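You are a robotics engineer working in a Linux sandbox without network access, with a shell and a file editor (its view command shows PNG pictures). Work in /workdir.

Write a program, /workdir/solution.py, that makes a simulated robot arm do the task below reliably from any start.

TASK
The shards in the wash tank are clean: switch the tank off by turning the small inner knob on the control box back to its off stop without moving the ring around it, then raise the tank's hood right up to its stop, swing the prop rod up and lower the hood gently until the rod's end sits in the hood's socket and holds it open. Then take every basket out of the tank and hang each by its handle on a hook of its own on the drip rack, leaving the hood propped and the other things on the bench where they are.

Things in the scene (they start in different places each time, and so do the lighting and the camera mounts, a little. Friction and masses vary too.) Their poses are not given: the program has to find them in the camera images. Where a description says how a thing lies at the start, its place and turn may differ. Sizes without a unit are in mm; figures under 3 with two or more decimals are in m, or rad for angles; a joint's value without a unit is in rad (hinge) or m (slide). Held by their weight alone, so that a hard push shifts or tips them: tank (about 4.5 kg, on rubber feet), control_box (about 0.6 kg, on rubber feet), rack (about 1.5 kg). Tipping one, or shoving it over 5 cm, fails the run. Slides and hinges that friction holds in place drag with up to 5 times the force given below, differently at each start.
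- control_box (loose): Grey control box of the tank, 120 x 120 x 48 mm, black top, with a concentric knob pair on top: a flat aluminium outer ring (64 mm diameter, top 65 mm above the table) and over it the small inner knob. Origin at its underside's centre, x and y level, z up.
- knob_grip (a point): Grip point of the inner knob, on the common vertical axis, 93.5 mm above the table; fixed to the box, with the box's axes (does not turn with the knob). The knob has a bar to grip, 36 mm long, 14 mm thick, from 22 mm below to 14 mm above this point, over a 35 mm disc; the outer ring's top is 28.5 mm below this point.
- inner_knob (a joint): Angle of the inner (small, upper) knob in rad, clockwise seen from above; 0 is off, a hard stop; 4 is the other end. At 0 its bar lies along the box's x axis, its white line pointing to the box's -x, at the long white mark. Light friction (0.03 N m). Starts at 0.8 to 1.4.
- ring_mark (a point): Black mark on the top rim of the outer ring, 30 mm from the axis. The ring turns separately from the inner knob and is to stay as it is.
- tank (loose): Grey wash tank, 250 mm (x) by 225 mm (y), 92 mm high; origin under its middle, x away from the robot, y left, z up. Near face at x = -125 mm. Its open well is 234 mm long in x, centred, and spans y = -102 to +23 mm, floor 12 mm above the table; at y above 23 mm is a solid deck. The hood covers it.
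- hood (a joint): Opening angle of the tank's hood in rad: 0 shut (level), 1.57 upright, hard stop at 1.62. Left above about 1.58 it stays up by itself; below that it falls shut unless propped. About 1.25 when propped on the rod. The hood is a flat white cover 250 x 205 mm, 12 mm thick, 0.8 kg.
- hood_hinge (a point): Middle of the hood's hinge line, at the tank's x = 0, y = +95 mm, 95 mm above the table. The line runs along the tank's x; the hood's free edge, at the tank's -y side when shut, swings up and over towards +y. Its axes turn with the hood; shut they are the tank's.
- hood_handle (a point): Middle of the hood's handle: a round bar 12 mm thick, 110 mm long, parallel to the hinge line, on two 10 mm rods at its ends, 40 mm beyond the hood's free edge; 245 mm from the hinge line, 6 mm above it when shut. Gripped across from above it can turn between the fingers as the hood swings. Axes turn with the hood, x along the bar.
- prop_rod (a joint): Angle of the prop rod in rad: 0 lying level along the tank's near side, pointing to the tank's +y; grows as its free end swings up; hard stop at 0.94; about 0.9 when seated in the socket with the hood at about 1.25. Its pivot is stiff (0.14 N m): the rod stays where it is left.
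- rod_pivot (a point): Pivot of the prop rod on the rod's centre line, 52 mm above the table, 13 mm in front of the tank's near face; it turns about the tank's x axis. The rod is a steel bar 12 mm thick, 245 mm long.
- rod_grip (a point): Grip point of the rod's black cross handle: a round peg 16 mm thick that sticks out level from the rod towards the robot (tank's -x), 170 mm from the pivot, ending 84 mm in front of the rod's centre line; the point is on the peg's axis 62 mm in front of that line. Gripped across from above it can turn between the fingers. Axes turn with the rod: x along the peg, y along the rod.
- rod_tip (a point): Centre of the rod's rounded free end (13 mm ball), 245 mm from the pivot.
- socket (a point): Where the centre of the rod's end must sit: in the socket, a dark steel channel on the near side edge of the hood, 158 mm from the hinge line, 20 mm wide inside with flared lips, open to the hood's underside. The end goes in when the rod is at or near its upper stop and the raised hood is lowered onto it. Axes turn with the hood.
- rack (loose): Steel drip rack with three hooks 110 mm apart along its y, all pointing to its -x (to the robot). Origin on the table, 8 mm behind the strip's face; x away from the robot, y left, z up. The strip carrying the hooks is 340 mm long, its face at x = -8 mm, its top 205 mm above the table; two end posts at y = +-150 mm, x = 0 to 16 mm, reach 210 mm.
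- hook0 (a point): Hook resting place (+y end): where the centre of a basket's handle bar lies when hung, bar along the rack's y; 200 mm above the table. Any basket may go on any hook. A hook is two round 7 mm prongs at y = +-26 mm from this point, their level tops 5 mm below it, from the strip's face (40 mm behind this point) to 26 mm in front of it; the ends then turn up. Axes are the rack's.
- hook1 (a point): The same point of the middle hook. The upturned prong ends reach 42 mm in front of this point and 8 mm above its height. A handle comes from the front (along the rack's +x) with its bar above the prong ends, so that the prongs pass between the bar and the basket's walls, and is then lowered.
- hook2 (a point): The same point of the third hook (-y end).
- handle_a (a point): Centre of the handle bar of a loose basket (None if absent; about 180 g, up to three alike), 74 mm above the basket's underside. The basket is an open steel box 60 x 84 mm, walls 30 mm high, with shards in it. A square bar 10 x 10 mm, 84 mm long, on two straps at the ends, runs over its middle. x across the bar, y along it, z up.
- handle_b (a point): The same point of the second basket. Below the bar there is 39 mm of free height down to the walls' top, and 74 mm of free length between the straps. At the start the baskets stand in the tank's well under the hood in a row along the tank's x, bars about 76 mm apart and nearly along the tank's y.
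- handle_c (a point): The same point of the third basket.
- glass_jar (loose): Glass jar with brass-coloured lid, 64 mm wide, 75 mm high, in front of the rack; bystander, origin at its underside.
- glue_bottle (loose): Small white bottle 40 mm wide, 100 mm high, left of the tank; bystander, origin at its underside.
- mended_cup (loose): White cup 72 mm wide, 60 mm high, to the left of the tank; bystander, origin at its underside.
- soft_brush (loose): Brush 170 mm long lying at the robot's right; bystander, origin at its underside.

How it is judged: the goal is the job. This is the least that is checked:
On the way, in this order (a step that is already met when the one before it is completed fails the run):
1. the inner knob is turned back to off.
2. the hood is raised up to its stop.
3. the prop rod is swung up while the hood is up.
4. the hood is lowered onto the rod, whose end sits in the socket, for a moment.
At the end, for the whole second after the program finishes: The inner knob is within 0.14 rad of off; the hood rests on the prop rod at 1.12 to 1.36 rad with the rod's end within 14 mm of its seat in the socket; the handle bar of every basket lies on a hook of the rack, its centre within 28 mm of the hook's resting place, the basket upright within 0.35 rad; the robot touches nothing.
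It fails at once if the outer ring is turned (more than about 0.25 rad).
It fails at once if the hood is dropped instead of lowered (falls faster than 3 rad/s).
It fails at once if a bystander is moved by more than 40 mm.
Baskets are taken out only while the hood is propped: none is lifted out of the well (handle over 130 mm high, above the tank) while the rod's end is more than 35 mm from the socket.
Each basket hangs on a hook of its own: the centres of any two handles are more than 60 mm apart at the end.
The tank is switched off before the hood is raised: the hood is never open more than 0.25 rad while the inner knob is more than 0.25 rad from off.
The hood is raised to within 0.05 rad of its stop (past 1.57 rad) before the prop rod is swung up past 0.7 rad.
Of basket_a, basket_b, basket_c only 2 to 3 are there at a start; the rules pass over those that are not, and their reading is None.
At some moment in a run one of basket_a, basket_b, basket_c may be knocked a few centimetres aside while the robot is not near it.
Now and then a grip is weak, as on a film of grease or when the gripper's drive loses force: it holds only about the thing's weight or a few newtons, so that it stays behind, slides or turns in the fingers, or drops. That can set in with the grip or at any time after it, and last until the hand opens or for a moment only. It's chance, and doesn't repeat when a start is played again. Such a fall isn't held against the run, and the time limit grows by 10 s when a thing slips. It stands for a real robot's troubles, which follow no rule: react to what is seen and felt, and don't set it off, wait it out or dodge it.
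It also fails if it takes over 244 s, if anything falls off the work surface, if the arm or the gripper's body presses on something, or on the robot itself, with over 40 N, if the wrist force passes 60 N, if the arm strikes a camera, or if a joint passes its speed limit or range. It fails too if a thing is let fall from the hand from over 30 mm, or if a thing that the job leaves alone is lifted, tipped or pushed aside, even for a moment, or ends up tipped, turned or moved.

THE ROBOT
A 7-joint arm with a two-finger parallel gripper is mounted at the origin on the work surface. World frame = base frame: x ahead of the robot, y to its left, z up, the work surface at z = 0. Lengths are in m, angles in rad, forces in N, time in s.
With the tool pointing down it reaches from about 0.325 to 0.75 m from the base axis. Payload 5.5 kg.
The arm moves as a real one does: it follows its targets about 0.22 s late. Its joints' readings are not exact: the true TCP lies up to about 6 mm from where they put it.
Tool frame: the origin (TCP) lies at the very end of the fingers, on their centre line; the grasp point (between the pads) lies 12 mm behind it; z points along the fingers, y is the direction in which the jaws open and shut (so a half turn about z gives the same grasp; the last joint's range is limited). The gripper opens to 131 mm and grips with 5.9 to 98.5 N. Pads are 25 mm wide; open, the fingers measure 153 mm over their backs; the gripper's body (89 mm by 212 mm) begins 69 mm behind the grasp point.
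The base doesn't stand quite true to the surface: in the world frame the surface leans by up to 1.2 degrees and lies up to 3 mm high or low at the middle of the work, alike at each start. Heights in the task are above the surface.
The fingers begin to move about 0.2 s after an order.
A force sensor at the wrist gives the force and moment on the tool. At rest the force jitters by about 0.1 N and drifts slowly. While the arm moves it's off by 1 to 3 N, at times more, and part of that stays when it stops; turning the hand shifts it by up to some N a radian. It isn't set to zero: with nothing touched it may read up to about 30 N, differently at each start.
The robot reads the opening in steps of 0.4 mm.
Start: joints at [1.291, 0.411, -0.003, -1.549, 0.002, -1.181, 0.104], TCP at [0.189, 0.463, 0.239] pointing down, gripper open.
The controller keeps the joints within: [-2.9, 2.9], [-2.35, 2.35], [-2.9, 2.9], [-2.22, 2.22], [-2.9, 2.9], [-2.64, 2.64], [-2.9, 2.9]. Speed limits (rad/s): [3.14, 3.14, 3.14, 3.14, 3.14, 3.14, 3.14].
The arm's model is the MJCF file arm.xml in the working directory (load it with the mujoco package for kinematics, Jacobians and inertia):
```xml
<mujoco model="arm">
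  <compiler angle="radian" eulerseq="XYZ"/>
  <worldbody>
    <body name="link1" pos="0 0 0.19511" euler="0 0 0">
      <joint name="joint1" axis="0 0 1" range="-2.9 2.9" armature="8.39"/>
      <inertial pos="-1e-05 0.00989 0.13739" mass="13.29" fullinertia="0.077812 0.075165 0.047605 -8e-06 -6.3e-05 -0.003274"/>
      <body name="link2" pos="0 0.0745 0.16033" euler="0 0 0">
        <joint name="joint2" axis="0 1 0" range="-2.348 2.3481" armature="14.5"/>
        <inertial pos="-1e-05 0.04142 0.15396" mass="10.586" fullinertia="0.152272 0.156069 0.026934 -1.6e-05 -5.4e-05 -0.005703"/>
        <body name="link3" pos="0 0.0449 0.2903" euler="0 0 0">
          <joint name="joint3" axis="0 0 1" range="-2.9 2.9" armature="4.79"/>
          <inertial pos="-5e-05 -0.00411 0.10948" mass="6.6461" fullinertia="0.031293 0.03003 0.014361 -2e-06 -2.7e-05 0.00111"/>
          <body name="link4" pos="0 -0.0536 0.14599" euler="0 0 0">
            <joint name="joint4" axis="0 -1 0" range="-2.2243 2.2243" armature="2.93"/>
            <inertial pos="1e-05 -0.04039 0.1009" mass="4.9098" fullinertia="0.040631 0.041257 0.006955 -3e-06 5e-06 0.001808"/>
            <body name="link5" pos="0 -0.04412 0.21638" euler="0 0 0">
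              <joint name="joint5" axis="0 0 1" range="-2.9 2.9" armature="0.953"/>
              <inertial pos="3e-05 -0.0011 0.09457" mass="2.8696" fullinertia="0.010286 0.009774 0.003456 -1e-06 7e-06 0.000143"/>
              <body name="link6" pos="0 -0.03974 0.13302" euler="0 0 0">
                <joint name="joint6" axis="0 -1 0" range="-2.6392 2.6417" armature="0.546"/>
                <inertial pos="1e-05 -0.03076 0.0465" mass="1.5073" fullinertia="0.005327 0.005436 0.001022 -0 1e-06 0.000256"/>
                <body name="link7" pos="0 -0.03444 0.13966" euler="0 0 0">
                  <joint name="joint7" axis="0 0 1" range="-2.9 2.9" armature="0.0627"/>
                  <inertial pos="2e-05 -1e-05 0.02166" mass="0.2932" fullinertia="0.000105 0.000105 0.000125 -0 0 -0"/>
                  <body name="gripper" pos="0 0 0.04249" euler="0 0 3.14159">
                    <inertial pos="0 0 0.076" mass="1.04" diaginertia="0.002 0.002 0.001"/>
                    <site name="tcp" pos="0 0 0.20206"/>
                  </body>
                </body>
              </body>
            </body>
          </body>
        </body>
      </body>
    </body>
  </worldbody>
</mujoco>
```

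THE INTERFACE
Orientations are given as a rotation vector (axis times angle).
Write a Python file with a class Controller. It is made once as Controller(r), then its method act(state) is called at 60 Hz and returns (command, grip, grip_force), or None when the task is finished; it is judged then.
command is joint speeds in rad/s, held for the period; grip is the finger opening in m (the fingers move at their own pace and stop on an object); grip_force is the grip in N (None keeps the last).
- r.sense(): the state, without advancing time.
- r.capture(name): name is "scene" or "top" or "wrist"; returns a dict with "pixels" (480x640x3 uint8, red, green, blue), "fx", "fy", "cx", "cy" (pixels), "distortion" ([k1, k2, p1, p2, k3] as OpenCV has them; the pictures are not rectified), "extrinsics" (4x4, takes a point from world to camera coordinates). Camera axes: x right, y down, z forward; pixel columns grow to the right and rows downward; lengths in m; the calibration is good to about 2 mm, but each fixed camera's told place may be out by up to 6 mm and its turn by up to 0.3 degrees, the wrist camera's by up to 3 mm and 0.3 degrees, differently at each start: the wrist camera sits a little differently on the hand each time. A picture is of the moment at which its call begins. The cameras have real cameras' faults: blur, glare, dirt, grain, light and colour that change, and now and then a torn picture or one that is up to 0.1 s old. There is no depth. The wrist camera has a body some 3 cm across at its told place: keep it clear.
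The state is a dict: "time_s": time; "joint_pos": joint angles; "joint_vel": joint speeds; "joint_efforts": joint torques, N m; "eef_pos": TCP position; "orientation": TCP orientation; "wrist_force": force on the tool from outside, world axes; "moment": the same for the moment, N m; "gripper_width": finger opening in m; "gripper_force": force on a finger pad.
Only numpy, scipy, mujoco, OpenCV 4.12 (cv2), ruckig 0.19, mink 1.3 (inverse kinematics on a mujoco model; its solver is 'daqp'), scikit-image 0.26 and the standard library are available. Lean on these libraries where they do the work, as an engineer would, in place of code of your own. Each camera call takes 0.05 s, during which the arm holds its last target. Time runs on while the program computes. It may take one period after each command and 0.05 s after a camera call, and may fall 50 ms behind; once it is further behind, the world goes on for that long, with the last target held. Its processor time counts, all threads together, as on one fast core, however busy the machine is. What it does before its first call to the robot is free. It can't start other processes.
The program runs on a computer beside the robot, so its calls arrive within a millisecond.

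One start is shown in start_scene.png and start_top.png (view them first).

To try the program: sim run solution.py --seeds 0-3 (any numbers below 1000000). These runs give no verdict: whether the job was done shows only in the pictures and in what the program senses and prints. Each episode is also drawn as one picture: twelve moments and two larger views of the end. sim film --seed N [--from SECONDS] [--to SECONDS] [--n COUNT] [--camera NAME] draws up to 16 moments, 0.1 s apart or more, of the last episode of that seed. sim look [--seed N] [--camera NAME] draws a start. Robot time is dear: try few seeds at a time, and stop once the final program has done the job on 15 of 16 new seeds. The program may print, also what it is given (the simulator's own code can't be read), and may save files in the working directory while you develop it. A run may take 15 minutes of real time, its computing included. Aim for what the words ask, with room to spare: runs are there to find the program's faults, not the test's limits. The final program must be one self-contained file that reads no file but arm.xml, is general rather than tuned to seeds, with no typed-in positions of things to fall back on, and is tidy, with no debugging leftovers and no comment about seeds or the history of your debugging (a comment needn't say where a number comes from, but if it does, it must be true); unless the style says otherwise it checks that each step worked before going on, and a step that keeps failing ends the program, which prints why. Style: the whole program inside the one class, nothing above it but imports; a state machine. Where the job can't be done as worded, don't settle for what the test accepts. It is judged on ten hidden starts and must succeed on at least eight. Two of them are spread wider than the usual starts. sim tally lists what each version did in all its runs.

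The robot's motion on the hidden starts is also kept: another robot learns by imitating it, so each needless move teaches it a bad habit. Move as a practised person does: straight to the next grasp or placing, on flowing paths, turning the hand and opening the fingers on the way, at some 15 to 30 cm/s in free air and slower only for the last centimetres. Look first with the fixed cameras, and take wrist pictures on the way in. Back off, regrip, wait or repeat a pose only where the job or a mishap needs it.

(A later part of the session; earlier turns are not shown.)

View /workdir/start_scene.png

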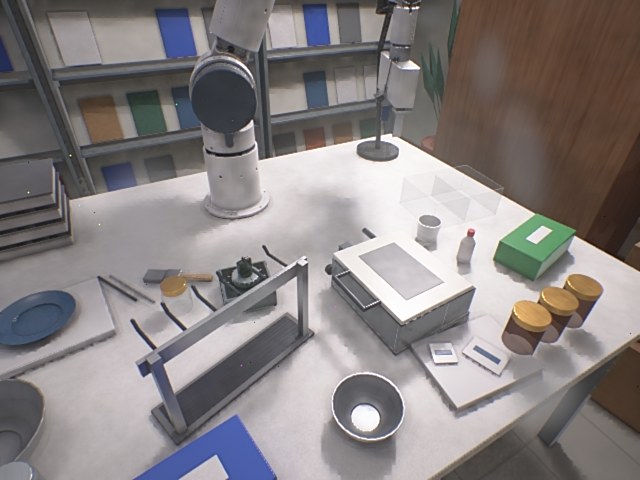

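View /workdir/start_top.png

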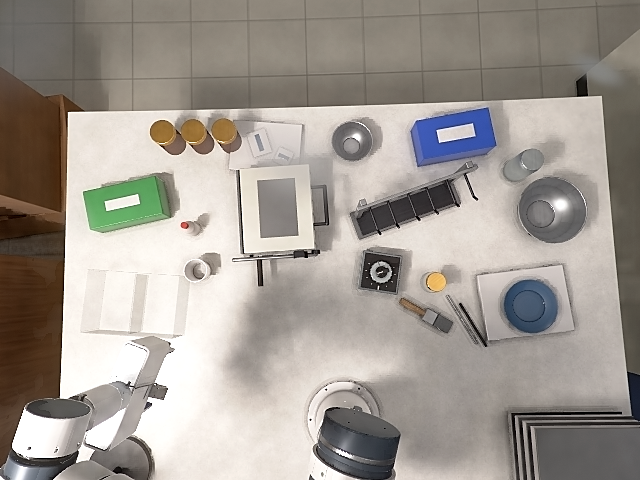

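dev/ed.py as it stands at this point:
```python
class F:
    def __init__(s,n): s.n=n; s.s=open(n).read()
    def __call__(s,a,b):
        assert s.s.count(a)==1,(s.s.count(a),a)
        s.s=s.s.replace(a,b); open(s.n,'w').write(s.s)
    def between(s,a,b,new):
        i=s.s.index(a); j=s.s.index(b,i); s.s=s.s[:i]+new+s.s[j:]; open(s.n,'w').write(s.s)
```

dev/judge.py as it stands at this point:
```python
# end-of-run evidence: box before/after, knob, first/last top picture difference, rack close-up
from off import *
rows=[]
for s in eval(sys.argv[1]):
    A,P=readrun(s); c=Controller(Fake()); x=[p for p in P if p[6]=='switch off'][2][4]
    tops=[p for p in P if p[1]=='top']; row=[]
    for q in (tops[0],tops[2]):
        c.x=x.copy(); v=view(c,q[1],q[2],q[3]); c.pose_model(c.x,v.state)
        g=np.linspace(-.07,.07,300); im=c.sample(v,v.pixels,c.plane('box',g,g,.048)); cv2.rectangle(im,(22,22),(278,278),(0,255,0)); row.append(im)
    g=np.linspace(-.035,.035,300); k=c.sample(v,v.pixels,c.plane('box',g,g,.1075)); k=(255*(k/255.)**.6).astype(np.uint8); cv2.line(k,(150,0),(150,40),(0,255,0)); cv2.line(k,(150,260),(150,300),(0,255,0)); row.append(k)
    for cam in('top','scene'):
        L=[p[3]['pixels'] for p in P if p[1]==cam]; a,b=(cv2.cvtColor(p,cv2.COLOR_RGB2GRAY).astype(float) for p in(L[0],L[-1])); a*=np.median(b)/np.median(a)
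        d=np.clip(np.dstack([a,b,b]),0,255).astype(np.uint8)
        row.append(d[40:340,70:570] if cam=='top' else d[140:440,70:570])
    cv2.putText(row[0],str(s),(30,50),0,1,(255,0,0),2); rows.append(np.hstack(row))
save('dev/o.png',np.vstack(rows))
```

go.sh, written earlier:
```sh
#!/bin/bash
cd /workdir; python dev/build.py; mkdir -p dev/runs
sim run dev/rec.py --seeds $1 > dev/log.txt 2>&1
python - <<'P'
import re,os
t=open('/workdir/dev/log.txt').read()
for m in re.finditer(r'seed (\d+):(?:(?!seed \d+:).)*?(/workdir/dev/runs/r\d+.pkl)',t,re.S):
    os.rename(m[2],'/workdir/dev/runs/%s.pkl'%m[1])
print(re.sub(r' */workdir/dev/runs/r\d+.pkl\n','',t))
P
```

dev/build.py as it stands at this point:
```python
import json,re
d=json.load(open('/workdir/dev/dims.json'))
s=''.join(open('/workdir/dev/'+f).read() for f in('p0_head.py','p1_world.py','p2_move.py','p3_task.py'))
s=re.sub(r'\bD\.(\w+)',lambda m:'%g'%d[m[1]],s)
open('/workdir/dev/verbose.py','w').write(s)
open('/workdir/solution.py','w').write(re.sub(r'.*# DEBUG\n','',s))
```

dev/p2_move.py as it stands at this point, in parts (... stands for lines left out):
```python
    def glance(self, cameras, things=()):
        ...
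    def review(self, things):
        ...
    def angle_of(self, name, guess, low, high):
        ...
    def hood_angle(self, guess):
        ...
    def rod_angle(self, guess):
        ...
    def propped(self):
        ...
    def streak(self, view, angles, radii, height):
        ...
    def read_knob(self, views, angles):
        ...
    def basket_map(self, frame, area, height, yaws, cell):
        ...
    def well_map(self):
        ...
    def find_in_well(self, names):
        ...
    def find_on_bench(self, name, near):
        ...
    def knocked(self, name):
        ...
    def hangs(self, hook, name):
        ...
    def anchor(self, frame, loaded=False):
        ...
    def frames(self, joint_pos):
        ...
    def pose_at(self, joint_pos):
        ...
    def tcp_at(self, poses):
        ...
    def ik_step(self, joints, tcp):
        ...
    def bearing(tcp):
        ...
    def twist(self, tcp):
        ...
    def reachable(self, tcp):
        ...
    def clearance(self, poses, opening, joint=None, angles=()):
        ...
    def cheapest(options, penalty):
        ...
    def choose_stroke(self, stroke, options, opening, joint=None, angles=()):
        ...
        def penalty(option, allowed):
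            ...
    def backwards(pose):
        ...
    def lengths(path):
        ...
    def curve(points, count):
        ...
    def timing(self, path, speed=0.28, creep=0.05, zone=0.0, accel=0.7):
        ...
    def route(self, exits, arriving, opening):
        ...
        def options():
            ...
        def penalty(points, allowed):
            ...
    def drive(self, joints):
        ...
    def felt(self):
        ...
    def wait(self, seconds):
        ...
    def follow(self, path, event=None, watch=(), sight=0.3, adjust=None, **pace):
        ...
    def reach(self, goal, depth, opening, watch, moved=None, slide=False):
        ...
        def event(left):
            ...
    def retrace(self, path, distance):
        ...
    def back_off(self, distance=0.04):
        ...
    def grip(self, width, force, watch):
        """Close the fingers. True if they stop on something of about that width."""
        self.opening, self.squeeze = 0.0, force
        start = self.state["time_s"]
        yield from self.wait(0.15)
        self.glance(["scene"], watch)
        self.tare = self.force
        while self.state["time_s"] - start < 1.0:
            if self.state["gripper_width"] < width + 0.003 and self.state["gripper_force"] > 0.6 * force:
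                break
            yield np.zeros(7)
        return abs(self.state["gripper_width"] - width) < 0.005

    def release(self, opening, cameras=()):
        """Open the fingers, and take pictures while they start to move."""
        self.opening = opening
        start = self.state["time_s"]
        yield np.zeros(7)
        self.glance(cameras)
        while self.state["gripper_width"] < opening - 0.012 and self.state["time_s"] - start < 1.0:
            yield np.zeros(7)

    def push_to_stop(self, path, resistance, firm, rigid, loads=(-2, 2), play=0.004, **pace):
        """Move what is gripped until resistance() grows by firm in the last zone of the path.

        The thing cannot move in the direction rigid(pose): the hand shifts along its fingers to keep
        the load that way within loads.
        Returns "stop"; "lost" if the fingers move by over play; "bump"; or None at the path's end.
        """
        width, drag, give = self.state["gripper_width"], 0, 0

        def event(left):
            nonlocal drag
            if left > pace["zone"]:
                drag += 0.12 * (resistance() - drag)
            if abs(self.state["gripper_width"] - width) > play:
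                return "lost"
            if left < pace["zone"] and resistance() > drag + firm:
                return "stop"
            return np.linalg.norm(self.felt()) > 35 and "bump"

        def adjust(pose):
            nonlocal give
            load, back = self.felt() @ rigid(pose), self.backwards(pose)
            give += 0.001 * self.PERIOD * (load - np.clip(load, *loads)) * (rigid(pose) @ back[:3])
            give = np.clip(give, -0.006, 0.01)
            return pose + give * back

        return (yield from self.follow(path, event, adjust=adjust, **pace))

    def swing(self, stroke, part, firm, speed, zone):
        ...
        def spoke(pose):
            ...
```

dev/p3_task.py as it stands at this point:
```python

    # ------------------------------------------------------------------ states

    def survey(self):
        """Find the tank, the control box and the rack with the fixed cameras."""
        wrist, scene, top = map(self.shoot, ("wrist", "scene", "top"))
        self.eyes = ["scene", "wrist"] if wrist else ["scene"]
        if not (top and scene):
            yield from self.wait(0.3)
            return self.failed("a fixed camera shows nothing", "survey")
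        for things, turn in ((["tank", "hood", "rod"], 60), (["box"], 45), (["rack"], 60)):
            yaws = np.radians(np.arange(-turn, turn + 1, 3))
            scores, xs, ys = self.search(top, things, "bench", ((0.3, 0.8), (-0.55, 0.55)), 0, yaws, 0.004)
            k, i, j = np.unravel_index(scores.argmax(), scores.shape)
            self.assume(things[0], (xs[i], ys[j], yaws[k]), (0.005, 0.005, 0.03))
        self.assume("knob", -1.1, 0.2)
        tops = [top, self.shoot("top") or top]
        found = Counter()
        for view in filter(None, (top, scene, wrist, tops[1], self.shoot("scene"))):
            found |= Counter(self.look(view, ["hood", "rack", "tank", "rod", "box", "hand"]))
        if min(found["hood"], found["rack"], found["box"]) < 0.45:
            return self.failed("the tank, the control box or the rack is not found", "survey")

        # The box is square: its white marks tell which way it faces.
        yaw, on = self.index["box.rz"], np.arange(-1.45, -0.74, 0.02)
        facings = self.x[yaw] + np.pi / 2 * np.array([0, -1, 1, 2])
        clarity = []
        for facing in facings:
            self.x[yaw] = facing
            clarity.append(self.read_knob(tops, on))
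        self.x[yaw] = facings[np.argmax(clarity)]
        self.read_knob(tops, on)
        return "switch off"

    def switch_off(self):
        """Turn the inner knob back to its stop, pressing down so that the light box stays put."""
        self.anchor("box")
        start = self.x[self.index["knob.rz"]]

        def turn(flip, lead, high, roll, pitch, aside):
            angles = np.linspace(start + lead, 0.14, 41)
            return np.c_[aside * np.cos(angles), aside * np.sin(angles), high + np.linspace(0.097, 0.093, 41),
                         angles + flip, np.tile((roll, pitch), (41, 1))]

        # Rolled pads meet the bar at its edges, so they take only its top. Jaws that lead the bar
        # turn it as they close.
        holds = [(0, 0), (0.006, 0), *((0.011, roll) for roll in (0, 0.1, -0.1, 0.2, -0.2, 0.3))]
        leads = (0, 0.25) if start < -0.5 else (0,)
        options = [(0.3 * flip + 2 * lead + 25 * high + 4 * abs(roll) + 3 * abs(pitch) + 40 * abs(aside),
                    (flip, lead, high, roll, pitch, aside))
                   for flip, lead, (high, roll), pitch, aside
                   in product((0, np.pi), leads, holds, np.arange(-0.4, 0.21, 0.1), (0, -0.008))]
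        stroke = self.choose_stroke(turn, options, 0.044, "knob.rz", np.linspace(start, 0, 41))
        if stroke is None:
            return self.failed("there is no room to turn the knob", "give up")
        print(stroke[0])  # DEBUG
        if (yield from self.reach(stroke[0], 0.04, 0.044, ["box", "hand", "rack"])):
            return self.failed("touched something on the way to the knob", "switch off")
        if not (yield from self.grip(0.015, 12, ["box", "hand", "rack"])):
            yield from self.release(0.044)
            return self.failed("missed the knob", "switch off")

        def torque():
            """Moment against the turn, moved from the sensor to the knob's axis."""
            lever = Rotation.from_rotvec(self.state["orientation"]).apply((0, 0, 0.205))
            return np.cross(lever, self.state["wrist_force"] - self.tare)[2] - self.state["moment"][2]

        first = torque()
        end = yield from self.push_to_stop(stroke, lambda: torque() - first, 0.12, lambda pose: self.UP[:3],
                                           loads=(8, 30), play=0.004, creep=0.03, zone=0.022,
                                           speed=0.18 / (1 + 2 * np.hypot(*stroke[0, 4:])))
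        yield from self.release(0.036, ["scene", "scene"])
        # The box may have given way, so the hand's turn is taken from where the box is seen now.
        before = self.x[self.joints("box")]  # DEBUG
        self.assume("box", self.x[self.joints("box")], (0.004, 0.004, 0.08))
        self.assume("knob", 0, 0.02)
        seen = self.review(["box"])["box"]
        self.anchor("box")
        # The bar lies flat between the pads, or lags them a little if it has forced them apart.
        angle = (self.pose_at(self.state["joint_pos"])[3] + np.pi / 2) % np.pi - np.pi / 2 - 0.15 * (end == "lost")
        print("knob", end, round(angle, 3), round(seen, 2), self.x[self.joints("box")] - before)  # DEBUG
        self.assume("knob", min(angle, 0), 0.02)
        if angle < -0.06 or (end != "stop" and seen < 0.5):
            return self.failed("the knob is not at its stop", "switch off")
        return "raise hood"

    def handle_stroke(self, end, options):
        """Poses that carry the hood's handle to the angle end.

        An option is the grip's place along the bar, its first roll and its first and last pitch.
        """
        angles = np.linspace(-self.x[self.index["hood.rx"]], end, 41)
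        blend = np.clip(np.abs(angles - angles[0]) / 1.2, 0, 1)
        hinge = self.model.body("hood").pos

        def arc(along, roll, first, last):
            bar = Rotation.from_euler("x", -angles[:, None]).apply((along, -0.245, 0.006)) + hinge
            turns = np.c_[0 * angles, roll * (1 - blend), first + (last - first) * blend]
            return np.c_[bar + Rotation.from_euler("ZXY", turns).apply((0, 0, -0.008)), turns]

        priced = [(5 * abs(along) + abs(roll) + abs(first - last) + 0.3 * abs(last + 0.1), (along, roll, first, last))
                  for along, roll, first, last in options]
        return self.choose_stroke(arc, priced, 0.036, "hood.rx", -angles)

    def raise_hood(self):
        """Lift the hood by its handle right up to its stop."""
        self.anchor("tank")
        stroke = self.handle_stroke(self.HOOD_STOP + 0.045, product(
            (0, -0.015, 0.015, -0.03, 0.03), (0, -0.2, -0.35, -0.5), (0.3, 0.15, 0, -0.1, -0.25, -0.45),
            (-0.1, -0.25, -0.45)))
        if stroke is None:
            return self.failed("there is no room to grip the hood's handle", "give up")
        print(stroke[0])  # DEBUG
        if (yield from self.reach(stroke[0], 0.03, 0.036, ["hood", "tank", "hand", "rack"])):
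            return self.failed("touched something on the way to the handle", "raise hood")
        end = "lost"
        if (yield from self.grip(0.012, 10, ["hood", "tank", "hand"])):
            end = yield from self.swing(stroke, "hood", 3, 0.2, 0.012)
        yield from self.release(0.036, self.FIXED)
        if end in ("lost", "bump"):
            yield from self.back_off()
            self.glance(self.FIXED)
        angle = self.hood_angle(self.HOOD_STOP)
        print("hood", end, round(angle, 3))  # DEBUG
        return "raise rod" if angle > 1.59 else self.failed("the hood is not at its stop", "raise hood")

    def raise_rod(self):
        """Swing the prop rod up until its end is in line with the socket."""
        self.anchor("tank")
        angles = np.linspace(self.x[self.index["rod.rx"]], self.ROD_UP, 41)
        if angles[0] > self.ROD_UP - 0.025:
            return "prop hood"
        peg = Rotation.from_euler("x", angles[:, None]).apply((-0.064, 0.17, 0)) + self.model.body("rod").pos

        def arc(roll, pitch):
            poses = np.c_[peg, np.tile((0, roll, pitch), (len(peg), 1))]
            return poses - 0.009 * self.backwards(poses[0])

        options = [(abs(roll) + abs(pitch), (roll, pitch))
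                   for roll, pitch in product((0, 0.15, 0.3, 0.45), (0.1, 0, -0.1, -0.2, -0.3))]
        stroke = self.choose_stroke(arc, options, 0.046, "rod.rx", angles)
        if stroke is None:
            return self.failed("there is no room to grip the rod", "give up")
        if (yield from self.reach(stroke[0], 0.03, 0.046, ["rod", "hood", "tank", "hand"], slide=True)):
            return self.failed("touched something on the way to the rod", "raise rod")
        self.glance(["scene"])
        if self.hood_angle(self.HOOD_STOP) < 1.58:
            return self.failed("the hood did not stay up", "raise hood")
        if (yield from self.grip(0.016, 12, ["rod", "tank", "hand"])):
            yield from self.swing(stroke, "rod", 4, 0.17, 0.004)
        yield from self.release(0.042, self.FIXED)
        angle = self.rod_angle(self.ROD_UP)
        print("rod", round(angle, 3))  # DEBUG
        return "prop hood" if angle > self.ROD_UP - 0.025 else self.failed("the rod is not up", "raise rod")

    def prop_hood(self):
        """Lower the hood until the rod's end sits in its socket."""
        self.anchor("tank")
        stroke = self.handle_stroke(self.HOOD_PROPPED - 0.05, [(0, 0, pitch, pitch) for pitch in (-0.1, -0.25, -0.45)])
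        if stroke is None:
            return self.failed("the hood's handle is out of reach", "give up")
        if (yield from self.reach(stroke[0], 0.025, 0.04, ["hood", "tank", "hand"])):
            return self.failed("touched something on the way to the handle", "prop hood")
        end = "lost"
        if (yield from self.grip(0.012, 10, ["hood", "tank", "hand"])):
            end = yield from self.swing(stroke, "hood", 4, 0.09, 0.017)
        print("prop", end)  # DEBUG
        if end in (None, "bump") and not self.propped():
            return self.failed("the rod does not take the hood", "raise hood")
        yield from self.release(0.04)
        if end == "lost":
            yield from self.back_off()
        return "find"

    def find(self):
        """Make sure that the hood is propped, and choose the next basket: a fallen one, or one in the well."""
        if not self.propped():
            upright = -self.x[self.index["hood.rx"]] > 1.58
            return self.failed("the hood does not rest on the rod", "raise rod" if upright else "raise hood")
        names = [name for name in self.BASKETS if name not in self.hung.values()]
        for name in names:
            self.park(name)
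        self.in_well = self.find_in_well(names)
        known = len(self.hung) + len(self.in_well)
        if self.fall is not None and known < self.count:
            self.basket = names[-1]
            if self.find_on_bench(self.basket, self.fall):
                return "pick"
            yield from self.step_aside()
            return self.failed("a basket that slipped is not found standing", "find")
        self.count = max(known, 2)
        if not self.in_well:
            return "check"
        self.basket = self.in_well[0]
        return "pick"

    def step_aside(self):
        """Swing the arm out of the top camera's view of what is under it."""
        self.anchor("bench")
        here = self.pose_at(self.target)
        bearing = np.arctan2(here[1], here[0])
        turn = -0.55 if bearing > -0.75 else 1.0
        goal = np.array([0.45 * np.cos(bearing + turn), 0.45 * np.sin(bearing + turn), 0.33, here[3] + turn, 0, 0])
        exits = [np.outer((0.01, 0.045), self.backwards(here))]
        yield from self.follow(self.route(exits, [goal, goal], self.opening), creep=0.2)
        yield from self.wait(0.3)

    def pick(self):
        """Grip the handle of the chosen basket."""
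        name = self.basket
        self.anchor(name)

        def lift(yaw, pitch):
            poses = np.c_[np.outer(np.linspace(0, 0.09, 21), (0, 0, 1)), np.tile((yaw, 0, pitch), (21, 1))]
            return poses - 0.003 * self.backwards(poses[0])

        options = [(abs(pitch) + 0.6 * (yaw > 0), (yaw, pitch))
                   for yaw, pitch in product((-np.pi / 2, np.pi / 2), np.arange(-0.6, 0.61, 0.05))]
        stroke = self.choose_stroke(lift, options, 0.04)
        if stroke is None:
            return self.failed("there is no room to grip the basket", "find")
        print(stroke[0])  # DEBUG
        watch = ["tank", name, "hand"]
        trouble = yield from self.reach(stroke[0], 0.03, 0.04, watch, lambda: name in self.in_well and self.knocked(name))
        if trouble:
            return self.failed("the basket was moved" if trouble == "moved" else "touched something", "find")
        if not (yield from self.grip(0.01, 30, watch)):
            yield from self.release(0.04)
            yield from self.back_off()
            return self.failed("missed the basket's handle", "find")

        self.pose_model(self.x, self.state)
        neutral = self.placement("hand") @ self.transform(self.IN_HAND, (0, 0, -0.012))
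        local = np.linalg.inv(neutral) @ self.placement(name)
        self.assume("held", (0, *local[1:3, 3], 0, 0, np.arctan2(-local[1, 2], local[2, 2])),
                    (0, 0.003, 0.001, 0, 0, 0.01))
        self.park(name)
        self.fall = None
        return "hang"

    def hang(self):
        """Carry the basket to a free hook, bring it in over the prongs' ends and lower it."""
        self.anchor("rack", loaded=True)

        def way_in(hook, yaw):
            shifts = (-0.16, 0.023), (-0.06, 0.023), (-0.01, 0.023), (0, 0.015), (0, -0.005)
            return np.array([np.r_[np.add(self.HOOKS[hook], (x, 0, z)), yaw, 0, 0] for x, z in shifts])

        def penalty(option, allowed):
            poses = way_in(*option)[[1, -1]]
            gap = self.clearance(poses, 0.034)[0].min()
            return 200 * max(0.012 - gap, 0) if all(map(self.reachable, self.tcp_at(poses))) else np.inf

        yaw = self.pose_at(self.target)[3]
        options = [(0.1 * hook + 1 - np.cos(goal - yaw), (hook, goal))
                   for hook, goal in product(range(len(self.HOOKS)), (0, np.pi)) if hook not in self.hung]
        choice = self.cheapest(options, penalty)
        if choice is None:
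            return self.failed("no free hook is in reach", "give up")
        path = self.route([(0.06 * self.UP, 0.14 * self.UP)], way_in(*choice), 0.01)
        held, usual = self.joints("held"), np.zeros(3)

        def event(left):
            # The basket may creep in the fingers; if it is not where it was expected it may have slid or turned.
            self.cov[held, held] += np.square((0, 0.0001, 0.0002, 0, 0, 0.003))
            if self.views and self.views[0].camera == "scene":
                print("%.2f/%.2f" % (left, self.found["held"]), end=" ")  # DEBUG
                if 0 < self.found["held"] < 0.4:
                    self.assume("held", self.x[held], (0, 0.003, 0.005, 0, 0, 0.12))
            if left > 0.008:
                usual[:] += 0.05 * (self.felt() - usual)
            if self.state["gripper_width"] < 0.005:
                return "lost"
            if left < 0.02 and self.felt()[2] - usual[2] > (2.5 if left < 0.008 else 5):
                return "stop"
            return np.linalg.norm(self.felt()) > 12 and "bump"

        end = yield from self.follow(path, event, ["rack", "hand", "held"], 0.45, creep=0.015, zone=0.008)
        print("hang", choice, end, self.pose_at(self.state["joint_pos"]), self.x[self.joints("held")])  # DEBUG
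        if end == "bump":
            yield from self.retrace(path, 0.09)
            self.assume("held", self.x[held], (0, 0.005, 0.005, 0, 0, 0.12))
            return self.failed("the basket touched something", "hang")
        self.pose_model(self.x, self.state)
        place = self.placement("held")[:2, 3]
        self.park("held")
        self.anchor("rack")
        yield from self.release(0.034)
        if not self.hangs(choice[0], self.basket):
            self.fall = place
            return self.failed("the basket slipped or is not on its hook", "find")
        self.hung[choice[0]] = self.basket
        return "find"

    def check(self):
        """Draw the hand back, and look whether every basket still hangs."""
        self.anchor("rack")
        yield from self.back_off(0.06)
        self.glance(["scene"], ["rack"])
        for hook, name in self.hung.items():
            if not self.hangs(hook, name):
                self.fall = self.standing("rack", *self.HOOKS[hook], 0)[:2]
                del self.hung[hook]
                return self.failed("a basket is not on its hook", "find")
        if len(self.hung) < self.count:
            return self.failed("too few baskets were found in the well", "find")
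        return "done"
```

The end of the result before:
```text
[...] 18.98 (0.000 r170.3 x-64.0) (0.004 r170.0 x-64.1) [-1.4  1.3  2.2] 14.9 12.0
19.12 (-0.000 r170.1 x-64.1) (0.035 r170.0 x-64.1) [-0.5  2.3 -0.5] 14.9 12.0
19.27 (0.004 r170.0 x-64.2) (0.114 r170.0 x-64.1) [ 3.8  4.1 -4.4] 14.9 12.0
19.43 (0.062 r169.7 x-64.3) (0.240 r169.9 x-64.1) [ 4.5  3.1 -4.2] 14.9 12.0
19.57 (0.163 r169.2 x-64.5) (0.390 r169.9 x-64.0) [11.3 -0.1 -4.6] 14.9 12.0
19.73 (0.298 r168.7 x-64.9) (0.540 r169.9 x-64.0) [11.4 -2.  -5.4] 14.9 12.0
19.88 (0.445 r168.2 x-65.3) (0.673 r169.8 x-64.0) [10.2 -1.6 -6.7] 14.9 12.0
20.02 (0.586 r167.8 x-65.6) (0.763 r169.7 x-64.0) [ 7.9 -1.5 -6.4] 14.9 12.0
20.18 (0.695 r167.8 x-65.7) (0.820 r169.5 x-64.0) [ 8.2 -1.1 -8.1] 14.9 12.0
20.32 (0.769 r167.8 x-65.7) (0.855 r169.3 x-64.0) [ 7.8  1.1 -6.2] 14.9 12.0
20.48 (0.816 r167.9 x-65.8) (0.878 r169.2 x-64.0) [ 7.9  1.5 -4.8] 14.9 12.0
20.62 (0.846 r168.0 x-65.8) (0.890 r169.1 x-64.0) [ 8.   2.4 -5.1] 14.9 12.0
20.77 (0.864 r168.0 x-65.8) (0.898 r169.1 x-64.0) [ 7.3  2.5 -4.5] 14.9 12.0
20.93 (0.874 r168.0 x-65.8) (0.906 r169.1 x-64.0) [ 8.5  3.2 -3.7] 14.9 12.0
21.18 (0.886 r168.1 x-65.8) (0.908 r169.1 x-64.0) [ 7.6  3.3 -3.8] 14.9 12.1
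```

```bash
cd /workdir/dev && cat > e6.py <<'E'
from ed import F
m=F('p2_move.py')
m('''loads=(-2, 2), play=0.004, **pace''','''loads=(-2, 2), **pace''')
m('''"lost" if the fingers move by over play; "bump"''','''"lost" if the fingers close or are forced open; "bump"''')
m('''            if abs(self.state["gripper_width"] - width) > play:''','''            if not 0.007 < self.state["gripper_width"] < width + 0.004:''')
m.between('        while self.state["time_s"] - start < 1.0:\n            if self','    def release(','''        while self.state["gripper_force"] < 0.6 * force and self.state["time_s"] - start < 1.0:
            yield np.zeros(7)
        yield from self.wait(0.05)
        return -0.004 < self.state["gripper_width"] - width < 0.007

''')
t=F('p3_task.py')
t('''            angles = np.linspace(start + lead, 0.14, 41)
            return np.c_[aside * np.cos(angles), aside * np.sin(angles), high + np.linspace(0.097, 0.093, 41),
''','''            angles = np.linspace(start + lead, 0.2, 41)
            return np.c_[aside * np.cos(angles), aside * np.sin(angles), np.full(41, 0.095 + high),
''')
t('holds = [(0, 0), (0.006, 0), *((0.011, roll)','holds = [(0, 0), (0.006, 0), *((0.012, roll)')
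t('self.grip(0.015, 12,','self.grip(0.016, 12,')
t('''            return self.failed("missed the knob", "switch off")
''','''            return self.failed("missed the knob", "switch off")
        yield from self.follow(np.linspace(stroke[0], stroke[0] - 0.006 * self.UP, 10),
                               lambda left: self.felt()[2] > 4, speed=0.01)
        stroke[:, 2] = self.pose_at(self.target)[2]
''')
t('loads=(8, 30), play=0.004, creep=0.03, zone=0.022,','loads=(7, 25), creep=0.03, zone=0.029,')
t('''        angles = np.linspace(self.x[self.index["rod.rx"]], self.ROD_UP, 41)
        if angles[0] > self.ROD_UP - 0.025:
            return "prop hood"
''','''        start = self.x[self.index["rod.rx"]]
        if start > self.ROD_UP - 0.03:
            return "prop hood"
        # The stiff rod lags the hand a little. If it has fallen short, it is pushed on to its stop.
        angles = np.linspace(start, self.ROD_UP + (0.02 if start < 0.7 else 0.09), 41)
''')
t('"rod", 4, 0.17, 0.004)','"rod", 4, 0.17, 0.17 * (angles[-1] - 0.9))')
t('angle > self.ROD_UP - 0.025','angle > self.ROD_UP - 0.03')
E
python e6.py; cat >> rec.py <<'E'
# dev-only fault injection: let go of a basket some seconds into a carry
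FAULT=eval(open('/workdir/dev/fault.txt').read())
_act=Controller.act
def act(s,st):
    was=getattr(s,'step',None); out=_act(s,st)
    if s.step=='hang' and was!='hang': s.n=getattr(s,'n',-1)+1; s.t0=st['time_s']
    if out and s.step=='hang' and s.n in FAULT:
        dt=st['time_s']-s.t0-FAULT[s.n]
        if 0<dt<.2: out=(out[0],.016,out[2])
    return out
Controller.act=act
E
echo "{0:0.1,1:1.5,3:1.9}" > fault.txt; ./go.sh 3,12,8 | grep -v -E "^ *(propped|next)"; python judge.py "[3,12,8]"
```

View /workdir/dev/o.png

```text
seed 3: ran (44.46 s, 1.86 s of it while the program computed)
  peaks (forces smoothed over 0.04 s; joint_speed as a share of its limit): {'wrist_N': 20.23, 'joint_speed': 0.35}
  printed:
    [ 0.    -0.     0.095 -1.04   0.    -0.   ]
    [0.0 switch off] knob None 0.203 0.67 [ 0.001  0.    -0.008]
    [ 0.001 -0.15   0.093  0.     0.    -0.1  ]
    [7.9 raise hood] hood stop 1.617
    [14.0 raise rod] rod 0.908
    [20.1 prop hood] prop stop
    (0.66 0.072 -0.024 0.00) (0.61 -0.076 -0.036 0.00) (0.58 -0.002 -0.034 0.00) next 0.00
    [-0.     0.002 -0.002 -1.571  0.     0.6  ]
    [25.1 pick] 0.60/0.00 [28.9 hang] hang (0, 3.141592653589793) lost [-0.121  0.418  0.141 -3.012 -0.003 -0.004] [ 0.    -0.001  0.002  0.     0.     0.598]
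    hangs 0 0.18
    hangs 0 0.2
    hangs 0 0.16
    30.0 s, hang: the basket slipped or is not on its hook
    (0.58 -0.080 -0.032 0.12) (0.58 0.000 -0.036 0.00) (0.52 0.070 -0.018 0.00) next 0.00
    [-0.     0.001 -0.003 -1.571  0.     0.5  ]
    [29.9 pick] 0.59/0.00 [31.9 hang] 0.43/0.69 0.26/0.51 hang (0, 3.141592653589793) lost [-0.16   0.187  0.225 -3.08   0.     0.001] [-0.     0.     0.002  0.     0.     0.516]
    hangs 0 0.18
    hangs 0 0.18
    hangs 0 0.18
    34.4 s, hang: the basket slipped or is not on its hook
    (0.58 -0.002 -0.036 0.06) (0.56 0.070 -0.018 0.00) next 0.13
    bench (0.53 0.428 -0.143 0.49) bench (0.59 0.476 -0.185 1.57) [34.3 find] 36.5 s, find: a basket that slipped is not found standing
    (0.57 -0.002 -0.036 0.06) (0.56 0.070 -0.018 0.00) next 0.11
    bench (0.53 0.593 0.007 -0.20) bench (0.53 0.488 -0.059 2.16) 39.1 s, find: a basket that slipped is not found standing
    (0.60 0.000 -0.038 0.06) (0.58 0.070 -0.018 0.00) next 0.11
    bench (0.51 0.593 0.007 -0.20) bench (0.55 0.485 0.085 0.79) 41.0 s, find: a basket that slipped is not found standing
    (0.59 0.070 -0.018 0.00) (0.58 -0.002 -0.034 0.00) next 0.11
    bench (0.52 0.413 -0.134 0.00) bench (0.64 0.470 -0.044 1.87) 42.9 s, find: a basket that slipped is not found standing
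    [42.9 give up] Stopped: the job is not done.
seed 12: ran (44.3 s, 1.75 s of it while the program computed)
  peaks (forces smoothed over 0.04 s; joint_speed as a share of its limit): {'wrist_N': 28.26, 'joint_speed': 0.43}
  printed:
    [ 0.    -0.     0.107 -1.25   0.2   -0.1  ]
    [0.0 switch off] knob stop 0.061 0.82 [ 0.001  0.    -0.001]
    [ 0.001 -0.15   0.093  0.     0.    -0.1  ]
    [8.0 raise hood] hood stop 1.622
    [14.3 raise rod] rod 0.888
    [20.4 prop hood] prop stop
    (0.65 0.020 -0.040 0.00) (0.64 -0.050 -0.042 0.00) (0.51 0.080 -0.044 0.06) next 0.00
    [-0.     0.001 -0.003 -1.571  0.     0.35 ]
    [25.4 pick] 0.58/0.00 [29.0 hang] hang (0, 3.141592653589793) lost [-0.048  0.395  0.14  -2.996 -0.004 -0.004] [ 0.    -0.001  0.002  0.     0.     0.348]
    hangs 0 0.22
    hangs 0 0.22
    hangs 0 0.22
    30.1 s, hang: the basket slipped or is not on its hook
    (0.59 -0.056 -0.040 0.00) (0.54 0.018 -0.038 0.06) (0.54 0.080 -0.044 0.06) next 0.00
    [-0.     0.001 -0.003 -1.571  0.     0.35 ]
    [30.0 pick] 0.61/0.00 [31.9 hang] 0.43/0.66 0.34/0.70 0.26/0.76 0.17/0.28 hang (0, 3.141592653589793) lost [-0.17   0.149  0.262 -3.122  0.001  0.009] [-0.    -0.     0.003  0.     0.     0.346]
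    hangs 0 0.22
    hangs 0 0.24
    hangs 0 0.24
    34.4 s, hang: the basket slipped or is not on its hook
    (0.67 0.080 -0.044 0.00) (0.62 0.020 -0.040 0.00) next 0.08
    bench (0.46 0.414 -0.090 -0.79) bench (0.53 0.408 -0.084 1.28) [34.2 find] 36.3 s, find: a basket that slipped is not found standing
    (0.66 0.080 -0.044 0.00) (0.61 0.020 -0.040 0.00) next 0.08
    bench (0.50 0.489 -0.093 0.20) bench (0.53 0.423 -0.075 1.96) 38.2 s, find: a basket that slipped is not found standing
    (0.66 0.082 -0.044 0.06) (0.62 0.020 -0.040 0.00) next 0.12
    bench (0.50 0.489 -0.093 0.20) bench (0.54 0.423 -0.075 1.96) 40.8 s, find: a basket that slipped is not found standing
    (0.66 0.082 -0.044 0.06) (0.63 0.020 -0.040 0.00) next 0.10
    bench (0.48 0.414 -0.132 0.29) bench (0.52 0.432 -0.018 1.47) 42.7 s, find: a basket that slipped is not found standing
    [42.7 give up] Stopped: the job is not done.
seed 8: ran (56.07 s, 2.5 s of it while the program computed)
  peaks (forces smoothed over 0.04 s; joint_speed as a share of its limit): {'wrist_N': 21.97, 'joint_speed': 0.41}
  printed:
    [ 0.    -0.     0.095 -1.21   0.    -0.   ]
    [0.0 switch off] knob stop 0.031 0.88 [ 0.002 -0.001 -0.   ]
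    [-0.029 -0.153  0.094  0.    -0.35  -0.1  ]
    [7.7 raise hood] hood stop 1.615
    [14.8 raise rod] rod 0.907
    [20.2 prop hood] prop stop
    (0.62 0.000 -0.020 0.00) (0.52 -0.080 -0.044 0.00) next 0.29
    [-0.     0.001 -0.003 -1.571  0.     0.5  ]
    [25.2 pick] 0.55/0.00 [29.0 hang] hang (0, 3.141592653589793) lost [-0.095  0.332  0.125 -3.129 -0.004 -0.006] [ 0.    -0.001  0.002  0.     0.     0.498]
    hangs 0 0.12
    hangs 0 0.12
    hangs 0 0.12
    30.1 s, hang: the basket slipped or is not on its hook
    (0.59 -0.002 -0.016 -0.06) (0.52 -0.080 -0.044 0.00) next 0.24
    [-0.     0.001 -0.003 -1.571  0.     0.45 ]
    [29.9 pick] 0.59/0.00 [31.9 hang] 0.43/0.75 0.27/0.70 hang (0, 3.141592653589793) lost [-0.173  0.156  0.277 -3.139  0.001  0.01 ] [0.    0.    0.003 0.    0.    0.433]
    hangs 0 0.15
    hangs 0 0.21
    hangs 0 0.21
    34.4 s, hang: the basket slipped or is not on its hook
    (0.62 0.002 -0.020 0.00) next 0.22
    bench (0.66 0.506 -0.066 0.00) bench (0.50 0.470 -0.198 1.28) [ 0.    -0.    -0.003 -1.571  0.    -0.05 ]
    [34.3 pick] 0.38/0.00 [37.0 hang] 0.33/0.77 0.18/0.71 0.06/0.64 hang (0, 3.141592653589793) stop [-0.048  0.109  0.2    3.141  0.002  0.001] [-0.    -0.     0.002  0.     0.    -0.051]
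    hangs 0 0.72
    (0.60 0.002 -0.020 0.00) next 0.21
    [-0.     0.001 -0.003 -1.571  0.     0.3  ]
    [40.2 pick] 0.68/0.00 [43.2 hang] 0.43/0.59 0.25/0.71 hang (1, 3.141592653589793) lost [-0.184  0.068  0.228  3.141  0.002  0.008] [-0.    -0.001  0.003  0.     0.     0.306]
    hangs 1 0.33
    hangs 1 0.35
    hangs 1 0.37
    46.1 s, hang: the basket slipped or is not on its hook
    bench (0.57 0.457 -0.215 -0.59) bench (0.59 0.430 -0.335 1.87) [46.0 find] 48.1 s, find: a basket that slipped is not found standing
    bench (0.56 0.385 -0.248 0.20) bench (0.55 0.415 -0.269 1.57) 50.7 s, find: a basket that slipped is not found standing
    bench (0.55 0.478 -0.110 0.00) bench (0.55 0.415 -0.269 1.57) 52.6 s, find: a basket that slipped is not found standing
    bench (0.59 0.385 -0.248 0.20) bench (0.59 0.430 -0.335 1.87) 54.5 s, find: a basket that slipped is not found standing
    [54.5 give up] Stopped: the job is not done.
seed 3 drawn, picture: /workdir/pics/film_45_3.png
seed 8 drawn, picture: /workdir/pics/film_45_8.png
seed 12 drawn, picture: /workdir/pics/film_45_12.png
3 run
```

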